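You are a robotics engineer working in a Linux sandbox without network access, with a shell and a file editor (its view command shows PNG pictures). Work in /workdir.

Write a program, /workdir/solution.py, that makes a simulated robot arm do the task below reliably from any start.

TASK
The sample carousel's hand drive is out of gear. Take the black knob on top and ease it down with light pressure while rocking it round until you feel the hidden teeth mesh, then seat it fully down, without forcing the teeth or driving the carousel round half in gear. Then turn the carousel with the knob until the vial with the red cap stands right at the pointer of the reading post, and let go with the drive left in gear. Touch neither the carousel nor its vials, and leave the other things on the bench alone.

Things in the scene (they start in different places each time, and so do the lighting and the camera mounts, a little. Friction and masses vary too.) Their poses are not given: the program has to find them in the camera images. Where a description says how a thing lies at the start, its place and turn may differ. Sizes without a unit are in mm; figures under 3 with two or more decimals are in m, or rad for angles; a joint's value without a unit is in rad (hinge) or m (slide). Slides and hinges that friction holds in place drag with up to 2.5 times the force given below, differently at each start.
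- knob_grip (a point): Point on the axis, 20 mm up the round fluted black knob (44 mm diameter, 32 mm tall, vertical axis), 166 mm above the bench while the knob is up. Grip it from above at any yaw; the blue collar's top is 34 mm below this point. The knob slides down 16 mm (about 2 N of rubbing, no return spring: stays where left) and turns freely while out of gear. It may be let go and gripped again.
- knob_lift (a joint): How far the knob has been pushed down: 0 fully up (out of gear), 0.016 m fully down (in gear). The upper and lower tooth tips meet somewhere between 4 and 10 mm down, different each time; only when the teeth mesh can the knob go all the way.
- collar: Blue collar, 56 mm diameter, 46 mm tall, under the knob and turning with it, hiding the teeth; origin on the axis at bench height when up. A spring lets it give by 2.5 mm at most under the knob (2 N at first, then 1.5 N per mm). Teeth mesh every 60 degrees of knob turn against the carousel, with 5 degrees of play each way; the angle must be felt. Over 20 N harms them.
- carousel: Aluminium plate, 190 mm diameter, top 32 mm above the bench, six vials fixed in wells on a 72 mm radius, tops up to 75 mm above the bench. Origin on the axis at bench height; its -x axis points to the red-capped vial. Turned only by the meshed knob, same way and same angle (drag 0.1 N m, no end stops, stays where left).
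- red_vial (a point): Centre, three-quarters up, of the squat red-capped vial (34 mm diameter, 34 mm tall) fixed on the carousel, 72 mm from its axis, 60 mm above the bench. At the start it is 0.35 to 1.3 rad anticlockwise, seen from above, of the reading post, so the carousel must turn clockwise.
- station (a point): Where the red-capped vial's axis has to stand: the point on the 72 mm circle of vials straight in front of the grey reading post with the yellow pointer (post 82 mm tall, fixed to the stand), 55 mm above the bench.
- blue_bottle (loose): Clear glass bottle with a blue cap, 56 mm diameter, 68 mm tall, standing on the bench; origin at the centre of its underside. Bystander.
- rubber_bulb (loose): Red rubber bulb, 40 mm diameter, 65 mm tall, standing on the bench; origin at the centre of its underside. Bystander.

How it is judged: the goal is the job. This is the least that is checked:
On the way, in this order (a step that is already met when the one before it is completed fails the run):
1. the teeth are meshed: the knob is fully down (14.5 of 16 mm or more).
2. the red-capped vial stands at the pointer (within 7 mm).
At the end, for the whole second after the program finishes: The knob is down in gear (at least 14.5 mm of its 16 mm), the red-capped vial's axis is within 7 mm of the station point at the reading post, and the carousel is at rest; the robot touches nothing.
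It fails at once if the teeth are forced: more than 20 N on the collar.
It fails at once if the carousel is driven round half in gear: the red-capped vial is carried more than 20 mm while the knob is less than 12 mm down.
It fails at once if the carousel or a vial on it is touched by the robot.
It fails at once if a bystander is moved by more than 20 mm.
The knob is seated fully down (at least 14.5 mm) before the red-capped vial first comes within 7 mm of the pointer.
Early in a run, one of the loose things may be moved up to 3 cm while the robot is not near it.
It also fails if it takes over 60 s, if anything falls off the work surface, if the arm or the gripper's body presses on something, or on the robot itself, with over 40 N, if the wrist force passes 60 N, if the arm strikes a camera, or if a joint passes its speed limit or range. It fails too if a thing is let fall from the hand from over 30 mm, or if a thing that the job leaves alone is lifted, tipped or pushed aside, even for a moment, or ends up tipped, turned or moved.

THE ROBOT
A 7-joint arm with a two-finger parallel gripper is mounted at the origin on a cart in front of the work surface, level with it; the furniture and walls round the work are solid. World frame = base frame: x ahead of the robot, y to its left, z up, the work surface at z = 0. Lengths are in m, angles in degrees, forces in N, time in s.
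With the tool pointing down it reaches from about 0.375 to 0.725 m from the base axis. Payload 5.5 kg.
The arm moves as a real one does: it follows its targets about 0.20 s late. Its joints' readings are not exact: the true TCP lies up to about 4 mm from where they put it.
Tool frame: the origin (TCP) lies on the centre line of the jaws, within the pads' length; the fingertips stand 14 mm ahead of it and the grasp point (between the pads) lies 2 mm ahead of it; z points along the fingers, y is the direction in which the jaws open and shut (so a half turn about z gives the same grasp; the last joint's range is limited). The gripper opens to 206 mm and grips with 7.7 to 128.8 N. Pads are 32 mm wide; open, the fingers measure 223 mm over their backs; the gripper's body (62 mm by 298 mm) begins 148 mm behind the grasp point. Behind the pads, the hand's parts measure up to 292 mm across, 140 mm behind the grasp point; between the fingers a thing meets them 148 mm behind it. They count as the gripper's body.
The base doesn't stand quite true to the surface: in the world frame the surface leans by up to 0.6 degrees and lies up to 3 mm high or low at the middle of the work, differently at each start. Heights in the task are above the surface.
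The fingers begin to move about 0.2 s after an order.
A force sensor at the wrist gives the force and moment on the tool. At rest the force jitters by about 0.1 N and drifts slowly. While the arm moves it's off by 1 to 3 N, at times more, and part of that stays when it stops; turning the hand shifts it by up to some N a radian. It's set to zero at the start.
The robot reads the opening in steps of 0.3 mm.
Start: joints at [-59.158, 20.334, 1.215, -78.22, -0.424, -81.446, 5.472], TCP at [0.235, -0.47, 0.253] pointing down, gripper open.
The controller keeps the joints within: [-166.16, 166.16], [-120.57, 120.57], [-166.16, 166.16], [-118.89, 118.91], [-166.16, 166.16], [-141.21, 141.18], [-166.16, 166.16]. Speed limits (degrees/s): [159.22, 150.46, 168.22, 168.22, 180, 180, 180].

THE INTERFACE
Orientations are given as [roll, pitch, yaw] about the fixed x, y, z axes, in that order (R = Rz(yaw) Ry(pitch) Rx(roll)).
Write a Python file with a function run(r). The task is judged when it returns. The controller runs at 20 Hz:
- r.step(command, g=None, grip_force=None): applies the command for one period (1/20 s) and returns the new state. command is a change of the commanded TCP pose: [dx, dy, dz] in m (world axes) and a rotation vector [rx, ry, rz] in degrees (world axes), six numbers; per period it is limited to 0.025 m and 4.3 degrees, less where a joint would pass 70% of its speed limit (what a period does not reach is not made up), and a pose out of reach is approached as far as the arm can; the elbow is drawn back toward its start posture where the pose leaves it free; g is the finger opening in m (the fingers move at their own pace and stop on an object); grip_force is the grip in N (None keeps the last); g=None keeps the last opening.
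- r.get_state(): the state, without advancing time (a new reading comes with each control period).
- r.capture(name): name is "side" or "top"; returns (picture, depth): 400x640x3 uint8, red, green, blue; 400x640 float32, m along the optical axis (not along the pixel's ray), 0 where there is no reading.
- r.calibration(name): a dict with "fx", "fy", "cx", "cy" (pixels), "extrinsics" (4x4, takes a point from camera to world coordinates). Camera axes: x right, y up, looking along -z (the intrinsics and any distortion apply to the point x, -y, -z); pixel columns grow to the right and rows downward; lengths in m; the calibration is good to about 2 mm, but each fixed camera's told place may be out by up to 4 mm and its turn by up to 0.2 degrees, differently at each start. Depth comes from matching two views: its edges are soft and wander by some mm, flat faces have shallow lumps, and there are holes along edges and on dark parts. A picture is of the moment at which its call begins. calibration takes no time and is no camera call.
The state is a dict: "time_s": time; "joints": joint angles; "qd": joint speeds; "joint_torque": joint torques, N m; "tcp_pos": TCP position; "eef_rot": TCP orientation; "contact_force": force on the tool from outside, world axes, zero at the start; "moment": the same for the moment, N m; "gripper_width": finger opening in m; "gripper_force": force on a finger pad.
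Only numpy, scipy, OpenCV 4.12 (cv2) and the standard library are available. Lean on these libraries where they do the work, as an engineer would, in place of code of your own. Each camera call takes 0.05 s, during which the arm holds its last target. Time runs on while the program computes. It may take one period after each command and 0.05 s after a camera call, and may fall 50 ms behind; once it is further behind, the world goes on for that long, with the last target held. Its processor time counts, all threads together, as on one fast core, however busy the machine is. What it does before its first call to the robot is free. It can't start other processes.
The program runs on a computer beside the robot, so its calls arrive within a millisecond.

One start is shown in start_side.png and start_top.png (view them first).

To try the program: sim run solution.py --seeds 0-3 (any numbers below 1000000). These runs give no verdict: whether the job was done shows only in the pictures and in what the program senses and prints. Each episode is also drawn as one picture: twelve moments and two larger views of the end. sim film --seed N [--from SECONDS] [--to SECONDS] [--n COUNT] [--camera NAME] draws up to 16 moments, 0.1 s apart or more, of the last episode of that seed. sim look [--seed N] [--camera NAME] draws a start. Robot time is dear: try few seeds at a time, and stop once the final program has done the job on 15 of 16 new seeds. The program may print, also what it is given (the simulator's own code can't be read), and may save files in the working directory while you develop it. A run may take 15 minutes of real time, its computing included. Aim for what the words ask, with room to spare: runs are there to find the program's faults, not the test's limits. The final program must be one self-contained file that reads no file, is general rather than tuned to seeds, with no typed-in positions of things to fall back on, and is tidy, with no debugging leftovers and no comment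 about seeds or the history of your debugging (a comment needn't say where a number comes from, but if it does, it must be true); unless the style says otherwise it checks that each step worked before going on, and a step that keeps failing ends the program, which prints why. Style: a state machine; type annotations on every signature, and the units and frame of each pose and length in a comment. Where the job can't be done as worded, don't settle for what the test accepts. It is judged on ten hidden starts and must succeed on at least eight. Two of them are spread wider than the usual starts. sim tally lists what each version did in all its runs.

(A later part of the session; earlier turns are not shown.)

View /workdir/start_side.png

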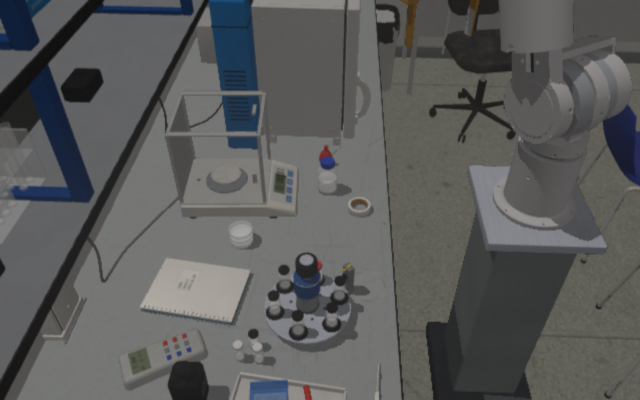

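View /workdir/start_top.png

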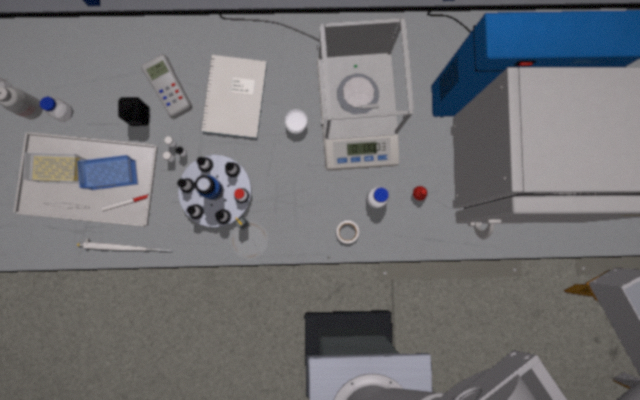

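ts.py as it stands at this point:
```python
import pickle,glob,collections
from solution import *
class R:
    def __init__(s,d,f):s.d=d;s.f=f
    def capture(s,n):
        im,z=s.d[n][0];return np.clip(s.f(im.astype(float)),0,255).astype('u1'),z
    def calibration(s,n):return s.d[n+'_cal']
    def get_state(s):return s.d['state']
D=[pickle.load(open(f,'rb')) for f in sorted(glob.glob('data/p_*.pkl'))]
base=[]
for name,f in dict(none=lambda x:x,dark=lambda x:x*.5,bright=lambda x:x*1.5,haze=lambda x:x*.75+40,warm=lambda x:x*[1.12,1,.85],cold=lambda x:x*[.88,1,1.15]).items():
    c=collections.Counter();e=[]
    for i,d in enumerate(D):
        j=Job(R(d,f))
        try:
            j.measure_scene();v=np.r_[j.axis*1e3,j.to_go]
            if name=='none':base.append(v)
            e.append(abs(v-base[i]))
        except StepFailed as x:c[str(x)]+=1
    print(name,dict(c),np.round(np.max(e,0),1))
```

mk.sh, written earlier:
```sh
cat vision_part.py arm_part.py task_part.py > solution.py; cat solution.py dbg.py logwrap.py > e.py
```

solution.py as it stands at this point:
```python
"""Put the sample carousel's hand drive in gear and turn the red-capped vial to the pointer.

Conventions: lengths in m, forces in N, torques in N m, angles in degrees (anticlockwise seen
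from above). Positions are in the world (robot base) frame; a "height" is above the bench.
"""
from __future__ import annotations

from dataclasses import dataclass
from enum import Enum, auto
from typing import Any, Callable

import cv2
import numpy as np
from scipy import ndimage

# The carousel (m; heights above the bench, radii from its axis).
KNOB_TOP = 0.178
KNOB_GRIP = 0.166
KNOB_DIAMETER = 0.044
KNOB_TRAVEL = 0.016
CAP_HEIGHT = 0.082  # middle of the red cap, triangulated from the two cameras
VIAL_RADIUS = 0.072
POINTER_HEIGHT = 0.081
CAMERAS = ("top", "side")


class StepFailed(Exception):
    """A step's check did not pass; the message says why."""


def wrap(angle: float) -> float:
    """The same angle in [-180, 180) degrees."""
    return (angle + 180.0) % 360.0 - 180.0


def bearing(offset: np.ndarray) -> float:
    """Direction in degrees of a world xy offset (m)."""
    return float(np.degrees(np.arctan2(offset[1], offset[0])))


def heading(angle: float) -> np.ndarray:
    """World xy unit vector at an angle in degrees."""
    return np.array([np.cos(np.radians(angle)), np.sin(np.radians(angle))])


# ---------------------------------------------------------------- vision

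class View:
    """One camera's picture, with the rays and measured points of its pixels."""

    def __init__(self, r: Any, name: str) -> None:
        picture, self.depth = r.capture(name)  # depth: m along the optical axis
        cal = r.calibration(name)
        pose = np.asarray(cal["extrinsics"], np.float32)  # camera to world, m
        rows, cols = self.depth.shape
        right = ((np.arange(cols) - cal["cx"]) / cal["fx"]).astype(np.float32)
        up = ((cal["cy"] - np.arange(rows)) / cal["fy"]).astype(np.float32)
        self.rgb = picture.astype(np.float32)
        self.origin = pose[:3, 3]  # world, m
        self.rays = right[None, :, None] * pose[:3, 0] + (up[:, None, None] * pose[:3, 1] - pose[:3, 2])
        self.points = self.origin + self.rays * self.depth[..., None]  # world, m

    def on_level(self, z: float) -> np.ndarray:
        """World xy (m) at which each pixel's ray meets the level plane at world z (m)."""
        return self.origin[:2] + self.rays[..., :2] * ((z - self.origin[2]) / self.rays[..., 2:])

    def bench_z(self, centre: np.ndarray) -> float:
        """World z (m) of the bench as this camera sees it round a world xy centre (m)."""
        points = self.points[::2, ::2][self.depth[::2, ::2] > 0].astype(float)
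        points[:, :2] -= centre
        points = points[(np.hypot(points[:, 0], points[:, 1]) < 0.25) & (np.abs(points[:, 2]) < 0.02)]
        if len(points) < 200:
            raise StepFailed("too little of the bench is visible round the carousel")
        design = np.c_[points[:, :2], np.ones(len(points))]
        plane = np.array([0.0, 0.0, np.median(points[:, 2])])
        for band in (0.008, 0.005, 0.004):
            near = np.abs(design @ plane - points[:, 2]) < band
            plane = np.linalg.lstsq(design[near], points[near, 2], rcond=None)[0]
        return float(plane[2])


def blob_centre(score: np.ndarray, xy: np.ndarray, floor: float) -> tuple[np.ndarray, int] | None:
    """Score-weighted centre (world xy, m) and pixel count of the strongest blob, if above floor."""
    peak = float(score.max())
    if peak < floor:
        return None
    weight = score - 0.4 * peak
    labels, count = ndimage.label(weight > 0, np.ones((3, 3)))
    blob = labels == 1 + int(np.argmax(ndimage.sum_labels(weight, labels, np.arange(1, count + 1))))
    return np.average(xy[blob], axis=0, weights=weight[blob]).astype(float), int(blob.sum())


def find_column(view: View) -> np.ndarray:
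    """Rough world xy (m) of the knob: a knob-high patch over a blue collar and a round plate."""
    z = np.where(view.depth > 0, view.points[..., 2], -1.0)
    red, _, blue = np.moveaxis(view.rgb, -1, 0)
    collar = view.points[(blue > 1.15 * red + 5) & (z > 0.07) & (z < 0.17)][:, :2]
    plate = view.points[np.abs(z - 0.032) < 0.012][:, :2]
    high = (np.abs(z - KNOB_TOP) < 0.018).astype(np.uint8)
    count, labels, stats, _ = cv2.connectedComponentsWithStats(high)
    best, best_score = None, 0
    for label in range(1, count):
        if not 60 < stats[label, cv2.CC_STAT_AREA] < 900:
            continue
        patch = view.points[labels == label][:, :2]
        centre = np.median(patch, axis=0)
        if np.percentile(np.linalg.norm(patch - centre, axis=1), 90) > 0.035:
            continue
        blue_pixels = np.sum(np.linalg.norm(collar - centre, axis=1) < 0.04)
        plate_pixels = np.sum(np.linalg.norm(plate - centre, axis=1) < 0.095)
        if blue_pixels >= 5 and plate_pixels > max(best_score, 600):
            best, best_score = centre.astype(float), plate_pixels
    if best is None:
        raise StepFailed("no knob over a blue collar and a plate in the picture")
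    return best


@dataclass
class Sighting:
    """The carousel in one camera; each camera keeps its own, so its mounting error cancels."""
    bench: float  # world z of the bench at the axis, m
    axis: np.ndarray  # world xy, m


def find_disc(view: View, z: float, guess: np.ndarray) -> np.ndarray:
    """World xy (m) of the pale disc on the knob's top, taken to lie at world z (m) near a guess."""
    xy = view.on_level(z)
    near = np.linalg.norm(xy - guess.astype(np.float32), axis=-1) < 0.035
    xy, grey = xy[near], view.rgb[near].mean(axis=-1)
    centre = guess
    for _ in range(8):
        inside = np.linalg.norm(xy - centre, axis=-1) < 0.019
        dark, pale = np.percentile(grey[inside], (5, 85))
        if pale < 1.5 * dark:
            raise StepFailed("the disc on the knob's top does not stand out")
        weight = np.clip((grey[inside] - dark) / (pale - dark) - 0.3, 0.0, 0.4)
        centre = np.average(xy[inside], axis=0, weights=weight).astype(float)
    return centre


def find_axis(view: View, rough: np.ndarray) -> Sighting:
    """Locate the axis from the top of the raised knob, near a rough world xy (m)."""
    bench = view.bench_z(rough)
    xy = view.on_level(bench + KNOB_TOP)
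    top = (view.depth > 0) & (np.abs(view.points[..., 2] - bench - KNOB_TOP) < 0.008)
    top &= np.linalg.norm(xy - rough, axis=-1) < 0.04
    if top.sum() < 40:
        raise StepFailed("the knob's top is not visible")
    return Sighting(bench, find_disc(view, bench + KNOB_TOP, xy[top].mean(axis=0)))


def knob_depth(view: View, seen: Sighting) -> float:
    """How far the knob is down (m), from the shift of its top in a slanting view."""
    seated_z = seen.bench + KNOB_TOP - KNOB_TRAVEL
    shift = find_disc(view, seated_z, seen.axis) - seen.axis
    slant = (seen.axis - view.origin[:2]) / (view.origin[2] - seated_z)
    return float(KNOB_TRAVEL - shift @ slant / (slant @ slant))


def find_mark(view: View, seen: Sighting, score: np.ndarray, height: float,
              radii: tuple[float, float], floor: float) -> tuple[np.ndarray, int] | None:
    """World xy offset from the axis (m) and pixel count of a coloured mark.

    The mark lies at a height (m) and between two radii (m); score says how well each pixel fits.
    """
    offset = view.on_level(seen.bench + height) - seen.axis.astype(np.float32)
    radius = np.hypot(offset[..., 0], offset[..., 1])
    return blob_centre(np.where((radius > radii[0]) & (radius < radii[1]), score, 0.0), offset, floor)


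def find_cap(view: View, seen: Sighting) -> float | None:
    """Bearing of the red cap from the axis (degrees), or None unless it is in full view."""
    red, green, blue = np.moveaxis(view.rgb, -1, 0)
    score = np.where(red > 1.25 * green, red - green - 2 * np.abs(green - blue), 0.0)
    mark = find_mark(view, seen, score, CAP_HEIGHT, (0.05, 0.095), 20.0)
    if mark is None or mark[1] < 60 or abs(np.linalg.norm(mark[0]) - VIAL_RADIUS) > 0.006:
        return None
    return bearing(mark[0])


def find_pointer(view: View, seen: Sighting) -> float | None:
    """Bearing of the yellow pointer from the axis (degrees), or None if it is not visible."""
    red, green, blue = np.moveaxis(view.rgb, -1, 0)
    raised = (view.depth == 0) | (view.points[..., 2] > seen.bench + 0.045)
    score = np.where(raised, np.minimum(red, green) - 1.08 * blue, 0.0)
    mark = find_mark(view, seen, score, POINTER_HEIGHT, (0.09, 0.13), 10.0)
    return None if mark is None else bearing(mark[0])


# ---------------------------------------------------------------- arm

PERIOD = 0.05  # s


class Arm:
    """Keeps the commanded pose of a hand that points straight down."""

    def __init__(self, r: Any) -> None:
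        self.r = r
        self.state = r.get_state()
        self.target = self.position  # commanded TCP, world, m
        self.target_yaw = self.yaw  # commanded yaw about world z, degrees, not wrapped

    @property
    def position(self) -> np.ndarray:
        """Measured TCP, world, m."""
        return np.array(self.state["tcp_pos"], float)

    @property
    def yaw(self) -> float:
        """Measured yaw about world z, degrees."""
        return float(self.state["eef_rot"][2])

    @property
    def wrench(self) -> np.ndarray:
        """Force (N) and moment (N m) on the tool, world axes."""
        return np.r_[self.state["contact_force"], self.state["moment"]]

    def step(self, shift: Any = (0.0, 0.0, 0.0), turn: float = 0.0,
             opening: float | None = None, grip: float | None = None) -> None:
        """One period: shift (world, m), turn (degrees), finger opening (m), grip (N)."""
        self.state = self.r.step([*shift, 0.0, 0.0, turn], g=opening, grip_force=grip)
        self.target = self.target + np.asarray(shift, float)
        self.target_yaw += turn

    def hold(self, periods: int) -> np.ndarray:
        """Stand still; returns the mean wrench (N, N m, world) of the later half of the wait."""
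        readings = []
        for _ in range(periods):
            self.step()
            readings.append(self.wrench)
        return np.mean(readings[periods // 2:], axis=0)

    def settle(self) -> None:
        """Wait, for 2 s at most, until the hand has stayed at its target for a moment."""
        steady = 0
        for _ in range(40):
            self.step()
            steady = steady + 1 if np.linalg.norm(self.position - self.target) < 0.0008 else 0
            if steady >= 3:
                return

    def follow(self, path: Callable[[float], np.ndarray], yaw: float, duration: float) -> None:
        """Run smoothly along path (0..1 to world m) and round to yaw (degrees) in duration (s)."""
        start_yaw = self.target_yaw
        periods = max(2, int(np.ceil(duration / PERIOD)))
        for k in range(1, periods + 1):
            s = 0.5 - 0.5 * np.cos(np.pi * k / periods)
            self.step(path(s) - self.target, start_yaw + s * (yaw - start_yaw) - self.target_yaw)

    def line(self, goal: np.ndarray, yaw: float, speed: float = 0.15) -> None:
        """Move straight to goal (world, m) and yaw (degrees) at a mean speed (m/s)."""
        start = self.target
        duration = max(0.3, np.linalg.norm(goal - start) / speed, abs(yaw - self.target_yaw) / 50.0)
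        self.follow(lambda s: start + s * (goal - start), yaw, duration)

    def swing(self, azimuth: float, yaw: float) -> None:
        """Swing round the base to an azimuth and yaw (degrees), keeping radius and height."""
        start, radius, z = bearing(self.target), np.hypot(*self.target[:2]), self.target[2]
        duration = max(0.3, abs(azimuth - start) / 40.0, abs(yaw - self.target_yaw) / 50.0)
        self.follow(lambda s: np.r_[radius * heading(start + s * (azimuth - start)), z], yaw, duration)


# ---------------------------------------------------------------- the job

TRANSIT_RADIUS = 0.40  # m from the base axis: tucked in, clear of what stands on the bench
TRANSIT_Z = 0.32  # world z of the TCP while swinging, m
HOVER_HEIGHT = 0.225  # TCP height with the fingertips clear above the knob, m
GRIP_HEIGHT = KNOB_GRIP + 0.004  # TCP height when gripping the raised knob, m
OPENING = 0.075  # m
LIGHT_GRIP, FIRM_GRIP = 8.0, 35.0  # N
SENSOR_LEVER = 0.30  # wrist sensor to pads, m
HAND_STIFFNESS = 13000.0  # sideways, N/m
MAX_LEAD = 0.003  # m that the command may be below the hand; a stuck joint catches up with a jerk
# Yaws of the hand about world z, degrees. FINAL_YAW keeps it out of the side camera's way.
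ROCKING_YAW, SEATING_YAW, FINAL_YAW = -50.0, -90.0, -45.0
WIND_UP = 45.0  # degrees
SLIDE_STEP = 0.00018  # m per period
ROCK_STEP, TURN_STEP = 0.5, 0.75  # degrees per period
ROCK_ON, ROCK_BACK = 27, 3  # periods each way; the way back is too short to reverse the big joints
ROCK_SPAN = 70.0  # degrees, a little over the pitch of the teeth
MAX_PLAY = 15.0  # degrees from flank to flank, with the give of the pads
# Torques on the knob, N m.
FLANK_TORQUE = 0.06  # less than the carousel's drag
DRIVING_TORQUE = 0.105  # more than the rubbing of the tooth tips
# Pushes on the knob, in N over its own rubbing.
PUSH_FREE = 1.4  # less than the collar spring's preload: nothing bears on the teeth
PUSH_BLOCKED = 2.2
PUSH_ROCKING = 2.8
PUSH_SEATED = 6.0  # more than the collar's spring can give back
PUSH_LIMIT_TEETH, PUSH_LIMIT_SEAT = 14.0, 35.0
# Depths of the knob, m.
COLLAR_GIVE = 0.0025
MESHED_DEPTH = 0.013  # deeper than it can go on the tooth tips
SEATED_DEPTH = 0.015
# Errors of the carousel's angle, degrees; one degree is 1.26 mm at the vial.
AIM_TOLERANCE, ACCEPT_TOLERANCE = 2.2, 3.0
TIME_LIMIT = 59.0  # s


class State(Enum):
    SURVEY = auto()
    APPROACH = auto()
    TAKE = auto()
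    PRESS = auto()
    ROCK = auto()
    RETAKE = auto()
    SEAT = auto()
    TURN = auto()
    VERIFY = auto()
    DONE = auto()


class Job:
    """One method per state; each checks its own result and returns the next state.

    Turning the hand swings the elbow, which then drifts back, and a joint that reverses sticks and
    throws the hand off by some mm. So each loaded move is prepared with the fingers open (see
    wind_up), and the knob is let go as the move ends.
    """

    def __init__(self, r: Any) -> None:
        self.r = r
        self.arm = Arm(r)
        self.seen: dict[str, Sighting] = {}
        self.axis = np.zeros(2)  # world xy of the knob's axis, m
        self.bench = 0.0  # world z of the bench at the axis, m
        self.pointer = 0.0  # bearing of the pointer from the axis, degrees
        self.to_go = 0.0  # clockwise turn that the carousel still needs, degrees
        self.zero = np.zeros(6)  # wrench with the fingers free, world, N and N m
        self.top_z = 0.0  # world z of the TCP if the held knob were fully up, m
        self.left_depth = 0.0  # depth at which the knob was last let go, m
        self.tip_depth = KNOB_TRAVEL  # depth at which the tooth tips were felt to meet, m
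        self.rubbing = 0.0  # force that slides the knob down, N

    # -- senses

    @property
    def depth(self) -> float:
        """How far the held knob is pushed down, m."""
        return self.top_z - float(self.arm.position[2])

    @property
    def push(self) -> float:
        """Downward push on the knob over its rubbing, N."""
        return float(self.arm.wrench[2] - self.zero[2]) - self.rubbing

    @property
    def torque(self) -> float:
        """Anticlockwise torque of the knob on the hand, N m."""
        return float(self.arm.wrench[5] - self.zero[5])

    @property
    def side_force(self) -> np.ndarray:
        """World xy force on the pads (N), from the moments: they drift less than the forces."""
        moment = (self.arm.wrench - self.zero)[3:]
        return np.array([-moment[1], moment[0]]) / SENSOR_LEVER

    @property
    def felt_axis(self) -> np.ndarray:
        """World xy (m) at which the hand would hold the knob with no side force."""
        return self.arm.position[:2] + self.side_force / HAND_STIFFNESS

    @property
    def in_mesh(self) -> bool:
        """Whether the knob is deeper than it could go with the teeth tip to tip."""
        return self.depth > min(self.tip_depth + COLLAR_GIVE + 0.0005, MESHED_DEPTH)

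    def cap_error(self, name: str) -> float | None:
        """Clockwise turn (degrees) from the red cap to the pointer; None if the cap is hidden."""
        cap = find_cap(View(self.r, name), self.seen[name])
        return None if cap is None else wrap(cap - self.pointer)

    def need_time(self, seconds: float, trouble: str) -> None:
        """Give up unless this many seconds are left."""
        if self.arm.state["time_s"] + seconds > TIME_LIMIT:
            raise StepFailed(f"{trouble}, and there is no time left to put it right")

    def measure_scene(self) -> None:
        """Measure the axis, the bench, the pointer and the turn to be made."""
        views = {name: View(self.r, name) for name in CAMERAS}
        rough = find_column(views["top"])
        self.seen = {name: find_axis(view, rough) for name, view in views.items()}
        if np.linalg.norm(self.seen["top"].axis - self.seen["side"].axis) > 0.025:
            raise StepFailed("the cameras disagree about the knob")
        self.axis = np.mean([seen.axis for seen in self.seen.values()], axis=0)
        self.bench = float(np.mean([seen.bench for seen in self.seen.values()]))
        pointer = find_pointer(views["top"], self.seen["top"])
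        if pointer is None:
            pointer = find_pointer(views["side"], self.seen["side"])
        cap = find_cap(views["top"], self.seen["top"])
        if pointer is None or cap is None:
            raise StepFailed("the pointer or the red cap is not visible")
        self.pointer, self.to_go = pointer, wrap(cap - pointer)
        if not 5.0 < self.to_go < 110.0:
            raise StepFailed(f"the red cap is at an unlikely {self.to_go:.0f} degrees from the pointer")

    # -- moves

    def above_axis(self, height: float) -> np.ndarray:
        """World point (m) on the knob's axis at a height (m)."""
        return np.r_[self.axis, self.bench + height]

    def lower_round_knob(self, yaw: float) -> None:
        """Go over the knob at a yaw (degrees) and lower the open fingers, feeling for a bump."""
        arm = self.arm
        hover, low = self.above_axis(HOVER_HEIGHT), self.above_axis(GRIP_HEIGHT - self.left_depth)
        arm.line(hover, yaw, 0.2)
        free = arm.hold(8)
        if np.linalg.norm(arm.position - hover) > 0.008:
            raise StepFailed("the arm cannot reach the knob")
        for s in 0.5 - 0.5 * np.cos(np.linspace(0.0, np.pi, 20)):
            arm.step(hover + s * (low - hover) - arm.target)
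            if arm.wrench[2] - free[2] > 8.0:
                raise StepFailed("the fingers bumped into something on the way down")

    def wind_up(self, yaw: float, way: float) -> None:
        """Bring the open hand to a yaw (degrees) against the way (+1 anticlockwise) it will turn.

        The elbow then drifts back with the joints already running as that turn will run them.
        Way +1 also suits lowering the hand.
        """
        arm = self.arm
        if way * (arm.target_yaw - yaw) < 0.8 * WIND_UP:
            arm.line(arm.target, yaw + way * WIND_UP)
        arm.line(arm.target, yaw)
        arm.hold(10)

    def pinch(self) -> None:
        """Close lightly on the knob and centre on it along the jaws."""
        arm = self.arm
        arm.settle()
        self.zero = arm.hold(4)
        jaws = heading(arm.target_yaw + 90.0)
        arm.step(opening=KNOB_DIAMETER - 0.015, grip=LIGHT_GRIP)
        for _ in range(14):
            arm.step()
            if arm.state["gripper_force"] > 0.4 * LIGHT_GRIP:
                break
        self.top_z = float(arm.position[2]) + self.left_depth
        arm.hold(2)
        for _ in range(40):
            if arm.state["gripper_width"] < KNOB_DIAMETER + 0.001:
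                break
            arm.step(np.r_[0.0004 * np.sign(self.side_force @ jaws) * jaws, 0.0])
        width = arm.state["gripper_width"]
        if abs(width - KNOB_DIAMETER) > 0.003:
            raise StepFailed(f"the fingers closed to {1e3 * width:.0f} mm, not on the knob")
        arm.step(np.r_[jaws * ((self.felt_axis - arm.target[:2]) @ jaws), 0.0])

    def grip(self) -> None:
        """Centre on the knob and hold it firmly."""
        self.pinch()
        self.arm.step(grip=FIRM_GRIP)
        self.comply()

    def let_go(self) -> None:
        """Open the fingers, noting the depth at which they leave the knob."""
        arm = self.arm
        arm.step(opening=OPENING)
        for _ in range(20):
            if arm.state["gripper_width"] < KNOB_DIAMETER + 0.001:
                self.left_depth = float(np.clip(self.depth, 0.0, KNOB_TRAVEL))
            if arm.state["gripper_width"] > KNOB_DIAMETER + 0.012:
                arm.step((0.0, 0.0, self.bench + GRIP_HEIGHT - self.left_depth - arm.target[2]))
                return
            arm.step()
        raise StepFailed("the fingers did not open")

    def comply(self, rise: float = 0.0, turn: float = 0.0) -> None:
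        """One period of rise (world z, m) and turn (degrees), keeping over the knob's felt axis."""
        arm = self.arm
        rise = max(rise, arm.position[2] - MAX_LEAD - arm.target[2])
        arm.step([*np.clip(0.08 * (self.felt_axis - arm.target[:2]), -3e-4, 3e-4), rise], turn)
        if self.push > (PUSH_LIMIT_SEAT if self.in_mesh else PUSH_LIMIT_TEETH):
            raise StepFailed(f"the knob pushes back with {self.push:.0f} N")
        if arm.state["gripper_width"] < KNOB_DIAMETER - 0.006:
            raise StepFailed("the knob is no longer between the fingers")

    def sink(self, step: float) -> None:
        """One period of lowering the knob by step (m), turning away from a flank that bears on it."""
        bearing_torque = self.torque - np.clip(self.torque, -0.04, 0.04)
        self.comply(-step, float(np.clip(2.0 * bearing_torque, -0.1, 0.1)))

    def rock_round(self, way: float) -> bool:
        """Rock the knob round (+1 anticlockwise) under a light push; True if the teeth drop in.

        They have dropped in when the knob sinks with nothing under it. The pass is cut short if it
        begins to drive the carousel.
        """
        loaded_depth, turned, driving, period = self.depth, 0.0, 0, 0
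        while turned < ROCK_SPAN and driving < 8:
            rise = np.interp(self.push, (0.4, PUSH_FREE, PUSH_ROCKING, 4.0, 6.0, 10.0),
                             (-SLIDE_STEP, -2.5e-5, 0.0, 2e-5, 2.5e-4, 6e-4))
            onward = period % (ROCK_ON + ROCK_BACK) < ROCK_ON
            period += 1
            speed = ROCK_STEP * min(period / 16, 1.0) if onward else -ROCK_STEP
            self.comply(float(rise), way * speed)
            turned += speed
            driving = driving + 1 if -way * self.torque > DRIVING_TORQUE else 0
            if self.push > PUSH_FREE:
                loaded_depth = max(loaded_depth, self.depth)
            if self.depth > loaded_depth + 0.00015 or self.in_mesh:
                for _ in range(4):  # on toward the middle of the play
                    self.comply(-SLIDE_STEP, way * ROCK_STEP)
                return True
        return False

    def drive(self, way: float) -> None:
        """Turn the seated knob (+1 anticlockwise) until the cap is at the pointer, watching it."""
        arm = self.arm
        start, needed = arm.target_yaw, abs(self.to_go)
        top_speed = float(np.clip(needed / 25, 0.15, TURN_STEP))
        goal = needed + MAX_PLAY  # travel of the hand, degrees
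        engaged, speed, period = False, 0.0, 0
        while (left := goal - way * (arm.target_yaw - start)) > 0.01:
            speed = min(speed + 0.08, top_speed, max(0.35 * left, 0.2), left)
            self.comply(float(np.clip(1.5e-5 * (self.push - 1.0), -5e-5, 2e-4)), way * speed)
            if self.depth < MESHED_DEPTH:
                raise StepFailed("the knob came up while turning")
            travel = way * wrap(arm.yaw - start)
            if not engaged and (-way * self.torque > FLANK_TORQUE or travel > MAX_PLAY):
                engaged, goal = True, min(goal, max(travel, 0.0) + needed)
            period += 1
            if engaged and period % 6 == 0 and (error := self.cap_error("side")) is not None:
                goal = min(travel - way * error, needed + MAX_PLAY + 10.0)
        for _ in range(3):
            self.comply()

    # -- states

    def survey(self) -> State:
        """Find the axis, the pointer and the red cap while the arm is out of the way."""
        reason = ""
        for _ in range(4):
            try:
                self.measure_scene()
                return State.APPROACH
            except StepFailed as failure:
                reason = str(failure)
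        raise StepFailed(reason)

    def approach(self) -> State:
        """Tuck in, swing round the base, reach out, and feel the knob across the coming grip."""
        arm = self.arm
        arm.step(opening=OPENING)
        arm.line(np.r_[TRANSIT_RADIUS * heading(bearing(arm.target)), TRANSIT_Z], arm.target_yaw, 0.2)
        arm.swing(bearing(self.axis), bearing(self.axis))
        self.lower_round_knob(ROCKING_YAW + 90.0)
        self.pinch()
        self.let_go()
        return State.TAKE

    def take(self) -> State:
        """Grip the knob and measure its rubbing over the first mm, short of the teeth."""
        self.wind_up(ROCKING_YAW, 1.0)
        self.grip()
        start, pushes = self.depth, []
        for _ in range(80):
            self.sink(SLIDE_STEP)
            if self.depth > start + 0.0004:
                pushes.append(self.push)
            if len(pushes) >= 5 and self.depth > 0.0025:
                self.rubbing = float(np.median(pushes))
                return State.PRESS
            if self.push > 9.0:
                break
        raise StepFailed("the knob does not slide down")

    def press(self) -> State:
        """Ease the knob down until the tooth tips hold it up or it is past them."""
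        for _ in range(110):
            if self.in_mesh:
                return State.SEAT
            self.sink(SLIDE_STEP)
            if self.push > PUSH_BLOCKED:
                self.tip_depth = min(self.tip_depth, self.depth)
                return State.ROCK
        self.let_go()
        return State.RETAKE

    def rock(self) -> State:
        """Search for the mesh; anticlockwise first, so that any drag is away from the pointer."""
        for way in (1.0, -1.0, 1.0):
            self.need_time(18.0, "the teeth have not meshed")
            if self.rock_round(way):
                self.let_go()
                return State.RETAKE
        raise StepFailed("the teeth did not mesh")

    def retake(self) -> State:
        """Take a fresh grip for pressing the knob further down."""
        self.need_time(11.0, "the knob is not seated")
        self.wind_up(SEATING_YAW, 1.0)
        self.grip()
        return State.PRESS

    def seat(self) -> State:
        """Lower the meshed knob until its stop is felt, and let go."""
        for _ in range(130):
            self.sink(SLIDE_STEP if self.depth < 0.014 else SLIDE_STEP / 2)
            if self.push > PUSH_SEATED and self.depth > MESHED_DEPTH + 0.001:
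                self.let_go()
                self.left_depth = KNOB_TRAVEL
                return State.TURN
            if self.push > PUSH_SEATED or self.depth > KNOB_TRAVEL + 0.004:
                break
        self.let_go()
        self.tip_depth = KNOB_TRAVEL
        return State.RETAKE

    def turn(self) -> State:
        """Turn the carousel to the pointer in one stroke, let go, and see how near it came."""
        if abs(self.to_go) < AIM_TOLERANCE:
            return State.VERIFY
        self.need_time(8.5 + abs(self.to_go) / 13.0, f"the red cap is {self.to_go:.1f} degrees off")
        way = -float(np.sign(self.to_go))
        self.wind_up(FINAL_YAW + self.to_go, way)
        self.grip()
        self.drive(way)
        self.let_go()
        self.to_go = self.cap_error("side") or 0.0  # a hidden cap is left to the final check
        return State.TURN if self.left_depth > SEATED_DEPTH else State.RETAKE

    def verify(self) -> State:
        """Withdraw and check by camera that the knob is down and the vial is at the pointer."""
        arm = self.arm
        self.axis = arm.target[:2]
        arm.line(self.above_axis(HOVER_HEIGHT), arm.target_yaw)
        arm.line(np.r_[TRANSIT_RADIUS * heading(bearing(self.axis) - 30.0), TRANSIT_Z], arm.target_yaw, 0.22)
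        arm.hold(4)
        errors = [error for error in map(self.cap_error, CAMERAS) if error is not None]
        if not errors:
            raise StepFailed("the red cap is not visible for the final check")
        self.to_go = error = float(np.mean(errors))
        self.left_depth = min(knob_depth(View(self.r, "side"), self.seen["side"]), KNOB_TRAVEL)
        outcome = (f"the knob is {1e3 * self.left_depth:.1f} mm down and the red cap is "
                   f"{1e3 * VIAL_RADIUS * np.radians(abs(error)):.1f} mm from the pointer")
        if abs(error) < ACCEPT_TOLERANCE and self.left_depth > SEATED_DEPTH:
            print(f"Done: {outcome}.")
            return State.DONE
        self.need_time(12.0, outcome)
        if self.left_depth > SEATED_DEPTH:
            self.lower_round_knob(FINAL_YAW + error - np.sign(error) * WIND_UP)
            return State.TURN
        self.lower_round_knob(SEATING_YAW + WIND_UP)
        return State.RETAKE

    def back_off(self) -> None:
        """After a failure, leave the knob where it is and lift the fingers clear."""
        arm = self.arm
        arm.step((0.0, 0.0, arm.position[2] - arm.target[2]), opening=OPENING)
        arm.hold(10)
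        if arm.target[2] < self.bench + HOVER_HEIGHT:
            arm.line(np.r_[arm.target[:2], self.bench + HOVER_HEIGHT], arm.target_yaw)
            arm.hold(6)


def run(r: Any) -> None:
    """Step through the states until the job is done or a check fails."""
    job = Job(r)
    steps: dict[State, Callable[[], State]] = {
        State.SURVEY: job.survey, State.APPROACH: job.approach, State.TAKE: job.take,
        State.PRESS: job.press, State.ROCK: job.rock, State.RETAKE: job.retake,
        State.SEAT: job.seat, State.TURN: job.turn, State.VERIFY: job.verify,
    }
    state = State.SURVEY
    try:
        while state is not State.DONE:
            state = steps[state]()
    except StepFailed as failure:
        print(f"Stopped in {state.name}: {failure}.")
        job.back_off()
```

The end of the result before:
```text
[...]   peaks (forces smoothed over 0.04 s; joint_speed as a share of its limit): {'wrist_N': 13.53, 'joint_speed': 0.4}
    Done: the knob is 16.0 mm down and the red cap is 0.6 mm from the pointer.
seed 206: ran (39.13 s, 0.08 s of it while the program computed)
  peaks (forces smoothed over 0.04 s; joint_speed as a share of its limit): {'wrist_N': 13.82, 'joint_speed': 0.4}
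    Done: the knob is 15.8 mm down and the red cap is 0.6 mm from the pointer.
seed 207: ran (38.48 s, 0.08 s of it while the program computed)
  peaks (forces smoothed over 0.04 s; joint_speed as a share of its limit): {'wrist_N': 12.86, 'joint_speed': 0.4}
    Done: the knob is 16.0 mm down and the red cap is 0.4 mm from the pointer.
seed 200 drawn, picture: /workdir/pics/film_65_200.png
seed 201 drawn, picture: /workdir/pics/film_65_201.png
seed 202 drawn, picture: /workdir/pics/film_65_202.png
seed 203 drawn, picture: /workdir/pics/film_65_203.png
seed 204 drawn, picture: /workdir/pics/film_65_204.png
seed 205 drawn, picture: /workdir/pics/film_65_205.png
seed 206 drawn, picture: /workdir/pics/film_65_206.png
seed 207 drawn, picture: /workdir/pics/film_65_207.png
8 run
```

```bash
cd /workdir; python - <<'E'
s=open('vision_part.py').read()
s=s.replace('''CAMERAS = ("top", "side")
''','''CAMERAS = ("top", "side")
CAP_PIXELS = {"top": 30, "side": 60}  # least size of the cap; from the side it can be partly hidden
''').replace("mark[1] < 60 or abs(np.linalg.norm(mark[0]) - VIAL_RADIUS) > 0.006:\n        return None\n    return bearing(mark[0])","mark[1] < CAP_PIXELS[view.name]:\n        return None\n    return bearing(mark[0]) if abs(np.linalg.norm(mark[0]) - VIAL_RADIUS) < 0.006 else None").replace("        picture, self.depth = r","        self.name = name\n        picture, self.depth = r")
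open('vision_part.py','w').write(s)
E
sh mk.sh; python ts.py; sim run solution.py --seeds 300-307 | grep -v -e printed -e drawn;  sim run solution.py --seeds 308-315 | grep -v -e printed; sim tally | tail -20
```

```text
none {} [0. 0. 0.]
dark {} [0. 0. 0.]
bright {} [0.  0.  0.2]
haze {} [0.  0.  0.1]
warm {} [0.  0.  0.2]
cold {} [0.  0.  0.5]
seed 300: ran (39.85 s, 0.1 s of it while the program computed)
  peaks (forces smoothed over 0.04 s; joint_speed as a share of its limit): {'wrist_N': 12.87, 'joint_speed': 0.4}
    Done: the knob is 15.8 mm down and the red cap is 1.7 mm from the pointer.
seed 301: ran (40.66 s, 0.11 s of it while the program computed)
  peaks (forces smoothed over 0.04 s; joint_speed as a share of its limit): {'wrist_N': 15.25, 'joint_speed': 0.4}
    Done: the knob is 16.0 mm down and the red cap is 1.5 mm from the pointer.
seed 302: ran (34.14 s, 0.09 s of it while the program computed)
  peaks (forces smoothed over 0.04 s; joint_speed as a share of its limit): {'wrist_N': 13.1, 'joint_speed': 0.4}
    Done: the knob is 15.9 mm down and the red cap is 1.1 mm from the pointer.
seed 303: ran (37.85 s, 0.1 s of it while the program computed)
  peaks (forces smoothed over 0.04 s; joint_speed as a share of its limit): {'wrist_N': 11.15, 'joint_speed': 0.4}
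    Done: the knob is 16.0 mm down and the red cap is 0.7 mm from the pointer.
seed 304: ran (35.3 s, 0.1 s of it while the program computed)
  peaks (forces smoothed over 0.04 s; joint_speed as a share of its limit): {'wrist_N': 13.61, 'joint_speed': 0.4}
    Done: the knob is 16.0 mm down and the red cap is 1.2 mm from the pointer.
seed 305: ran (33.47 s, 0.12 s of it while the program computed)
  peaks (forces smoothed over 0.04 s; joint_speed as a share of its limit): {'wrist_N': 11.11, 'joint_speed': 0.4}
    Done: the knob is 16.0 mm down and the red cap is 3.3 mm from the pointer.
seed 306: ran (56.24 s, 0.09 s of it while the program computed)
  peaks (forces smoothed over 0.04 s; joint_speed as a share of its limit): {'wrist_N': 15.22, 'joint_speed': 0.4}
    Done: the knob is 16.0 mm down and the red cap is 1.2 mm from the pointer.
seed 307: ran (33.62 s, 0.07 s of it while the program computed)
  peaks (forces smoothed over 0.04 s; joint_speed as a share of its limit): {'wrist_N': 12.61, 'joint_speed': 0.4}
    Done: the knob is 16.0 mm down and the red cap is 1.0 mm from the pointer.
8 run
seed 308: ran (33.17 s, 0.07 s of it while the program computed)
  peaks (forces smoothed over 0.04 s; joint_speed as a share of its limit): {'wrist_N': 17.12, 'joint_speed': 0.4}
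    Done: the knob is 16.0 mm down and the red cap is 0.4 mm from the pointer.
seed 309: ran (34.63 s, 0.08 s of it while the program computed)
  peaks (forces smoothed over 0.04 s; joint_speed as a share of its limit): {'wrist_N': 10.74, 'joint_speed': 0.4}
    Done: the knob is 16.0 mm down and the red cap is 2.2 mm from the pointer.
seed 310: ran (34.53 s, 0.08 s of it while the program computed)
  peaks (forces smoothed over 0.04 s; joint_speed as a share of its limit): {'wrist_N': 15.65, 'joint_speed': 0.4}
    Done: the knob is 16.0 mm down and the red cap is 0.2 mm from the pointer.
seed 311: ran (34.38 s, 0.08 s of it while the program computed)
  peaks (forces smoothed over 0.04 s; joint_speed as a share of its limit): {'wrist_N': 11.18, 'joint_speed': 0.4}
    Done: the knob is 15.7 mm down and the red cap is 0.6 mm from the pointer.
seed 312: ran (36.18 s, 0.07 s of it while the program computed)
  peaks (forces smoothed over 0.04 s; joint_speed as a share of its limit): {'wrist_N': 18.65, 'joint_speed': 0.4}
    Done: the knob is 15.8 mm down and the red cap is 0.8 mm from the pointer.
seed 313: ran (38.46 s, 0.06 s of it while the program computed)
  peaks (forces smoothed over 0.04 s; joint_speed as a share of its limit): {'wrist_N': 11.32, 'joint_speed': 0.4}
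    Done: the knob is 15.9 mm down and the red cap is 0.8 mm from the pointer.
seed 314: ran (33.67 s, 0.12 s of it while the program computed)
  peaks (forces smoothed over 0.04 s; joint_speed as a share of its limit): {'wrist_N': 10.93, 'joint_speed': 0.4}
    Done: the knob is 15.8 mm down and the red cap is 1.3 mm from the pointer.
seed 315: ran (39.93 s, 0.07 s of it while the program computed)
  peaks (forces smoothed over 0.04 s; joint_speed as a share of its limit): {'wrist_N': 15.63, 'joint_speed': 0.4}
    Done: the knob is 16.0 mm down and the red cap is 2.2 mm from the pointer.
seed 308 drawn, picture: /workdir/pics/film_81_308.png
seed 309 drawn, picture: /workdir/pics/film_81_309.png
seed 310 drawn, picture: /workdir/pics/film_81_310.png
seed 311 drawn, picture: /workdir/pics/film_81_311.png
seed 312 drawn, picture: /workdir/pics/film_81_312.png
seed 313 drawn, picture: /workdir/pics/film_81_313.png
seed 314 drawn, picture: /workdir/pics/film_81_314.png
seed 315 drawn, picture: /workdir/pics/film_81_315.png
8 run
versions 1-3: 9 runs
version 4, e.py: 3 runs, on seeds 1-3; peak wrist force 34 N, highest fall 0 mm, largest shift of a thing to be left alone 2 mm
version 5, e.py: 9 runs, on seeds 1-3,10-15; peak wrist force 17 N, highest fall 0 mm, largest shift of a thing to be left alone 2 mm
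version 6, e.py: 6 runs, on seeds 20-25; peak wrist force 16 N, highest fall 0 mm, largest shift of a thing to be left alone 2 mm
version 7, i_long.py: 1 runs, on seeds 21; peak wrist force 16 N, highest fall 0 mm, largest shift of a thing to be left alone 1 mm
version 8, i_direct.py: 1 runs, on seeds 21; peak wrist force 11 N, highest fall 0 mm, largest shift of a thing to be left alone 1 mm
version 9, i_err.py: 1 runs, on seeds 2; peak wrist force 16 N, highest fall 0 mm, largest shift of a thing to be left alone 1 mm
version 10, i_over.py: 1 runs, on seeds 3; peak wrist force 17 N, highest fall 0 mm, largest shift of a thing to be left alone 2 mm
version 11, i_long.py: 1 runs, on seeds 21; peak wrist force 18 N, highest fall 0 mm, largest shift of a thing to be left alone 1 mm
version 12, probe.py: 24 runs, on seeds 100-123; peak wrist force 0 N, highest fall 0 mm, largest shift of a thing to be left alone 1 mm
version 13, i_long.py: 1 runs, on seeds 21; peak wrist force 19 N, highest fall 0 mm, largest shift of a thing to be left alone 1 mm
version 14, solution.py: 8 runs, on seeds 200-207; peak wrist force 14 N, highest fall 0 mm, largest shift of a thing to be left alone 2 mm
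version 15, solution.py as it stands: 16 runs, on seeds 300-315; peak wrist force 19 N, highest fall 0 mm, largest shift of a thing to be left alone 2 mm
```

```bash
cd /workdir; sim run e.py --seeds 305-306
```

```text
seed 305: ran (33.53 s, 0.08 s of it while the program computed)
  peaks (forces smoothed over 0.04 s; joint_speed as a share of its limit): {'wrist_N': 10.95, 'joint_speed': 0.4}
  printed:
      7.9 approach depth -0.04 push -0.1 rub 0.0 togo 36.4 yaw 40.0 
     12.1 take     depth 2.58 push 0.2 rub 1.5 togo 36.4 yaw -50.0 (array([ 0.7, -0. ]), array([0.627, 0.237]), 178)
     12.7 press    depth 4.54 push 2.5 rub 1.5 togo 36.4 yaw -50.0 
     15.1 rock     depth 6.41 push -1.5 rub 1.5 togo 36.4 yaw -35.8 
     18.4 retake   depth 6.37 push -1.5 rub 1.5 togo 36.4 yaw -90.0 
     18.9 press    depth 7.57 push 0.1 rub 1.5 togo 36.4 yaw -90.0 
     22.3 seat     depth 16.68 push -1.1 rub 1.5 togo 36.4 yaw -90.0 
     29.5 turn     depth 15.97 push -1.2 rub 1.5 togo 0.5 yaw -45.4 
     29.5 turn     depth 15.97 push -1.2 rub 1.5 togo 0.5 yaw -45.4 
          camera depth 15.99
    Done: the knob is 16.0 mm down and the red cap is 3.4 mm from the pointer.
     32.1 verify   depth -149.40 push -1.3 rub 1.5 togo 2.7 yaw -45.4 
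       take  maxpush 1.7 depth 0.0..2.6 side 5.4 Mz 0.026
       press maxpush 2.5 depth 2.8..7.6 side 4.1 Mz 0.023
       rock  maxpush 3.6 depth 4.6..5.8 side 5.8 Mz 0.063
       retak maxpush -1.5 depth 6.4..6.4 side 1.4 Mz 0.010
       seat  maxpush 6.8 depth 7.8..16.3 side 5.4 Mz 0.027
       turn  maxpush 5.2 depth 16.0..16.1 side 7.3 Mz 0.145
       s:36.6/-126.6 s:35.8/-47.3 s:31.5/-47.4 s:26.5/-46.9 s:21.5/-46.5 s:17.0/-46.5 s:11.9/-45.9 s:7.0/-45.5 s:2.5/-45.4 s:0.5/-45.9 s:0.3/-45.7 t:2.4/-47.8 s:3.0/-48.4
    data/l_1799219948095.pkl
seed 306: ran (56.6 s, 0.2 s of it while the program computed)
  peaks (forces smoothed over 0.04 s; joint_speed as a share of its limit): {'wrist_N': 15.39, 'joint_speed': 0.4}
  printed:
      8.1 approach depth -0.04 push -0.1 rub 0.0 togo 70.5 yaw 40.0 
     12.5 take     depth 2.66 push -0.0 rub 2.6 togo 70.5 yaw -50.0 (array([2.1, 1. ]), array([0.524, 0.377]), -143)
     12.9 press    depth 4.11 push 2.9 rub 2.6 togo 70.5 yaw -50.0 
     18.7 rock     depth 6.16 push -2.7 rub 2.6 togo 70.5 yaw -7.8 
     22.3 retake   depth 5.85 push -1.3 rub 2.6 togo 70.5 yaw -90.0 
     22.8 press    depth 7.18 push -0.2 rub 2.6 togo 70.5 yaw -90.0 
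     26.2 seat     depth 16.70 push -2.8 rub 2.6 togo 70.5 yaw -90.0 
     37.2 turn     depth 16.45 push -2.1 rub 2.6 togo -0.1 yaw -51.6 
     37.2 turn     depth 16.45 push -2.1 rub 2.6 togo -0.1 yaw -51.6 
          camera depth 16.23
     43.2 verify   depth 8.44 push -2.6 rub 2.6 togo -3.5 yaw -3.5 
     52.5 turn     depth 16.49 push -2.6 rub 2.6 togo 0.1 yaw -32.0 
     52.5 turn     depth 16.49 push -2.6 rub 2.6 togo 0.1 yaw -32.0 
          camera depth 16.23
    Done: the knob is 16.0 mm down and the red cap is 1.3 mm from the pointer.
     55.0 verify   depth -143.07 push -2.6 rub 2.6 togo 1.0 yaw -32.0 
       take  maxpush 2.9 depth -0.1..2.7 side 8.2 Mz 0.035
       press maxpush 2.9 depth 2.8..7.2 side 7.3 Mz 0.015
       rock  maxpush 3.6 depth 4.2..5.3 side 7.5 Mz 0.064
       retak maxpush -1.3 depth 5.8..5.8 side 2.4 Mz 0.015
       seat  maxpush 6.3 depth 7.3..16.1 side 5.0 Mz 0.023
       turn  maxpush 4.8 depth 15.9..16.1 side 10.1 Mz 0.146
       s:None/-90.0 s:None/22.4 s:None/18.1 s:None/13.6 s:None/9.1 s:None/4.6 s:None/0.1 s:None/-4.4 s:None/-8.9 s:None/-13.4 s:None/-17.9 s:25.5/-48.0 s:22.5/-49.4 s:18.1/-49.5 s:14.1/-50.0 s:10.1/-50.5 s:6.0/-51.0 s:2.4/-51.6 s:-0.1/-51.3 s:0.1/-51.5 t:-3.5/-48.0 s:-3.5/-48.1 s:-4.6/1.1 s:-4.7/-31.9 s:-3.9/-31.8 s:-2.8/-32.0 s:-1.9/-32.0 s:-1.1/-32.0 s:0.1/-32.0 s:-0.0/-31.9 t:1.0/-33.0 s:1.0/-33.0
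    data/l_1799219987948.pkl
seed 305 drawn, picture: /workdir/pics/film_83_305.png
seed 306 drawn, picture: /workdir/pics/film_83_306.png
2 run
```

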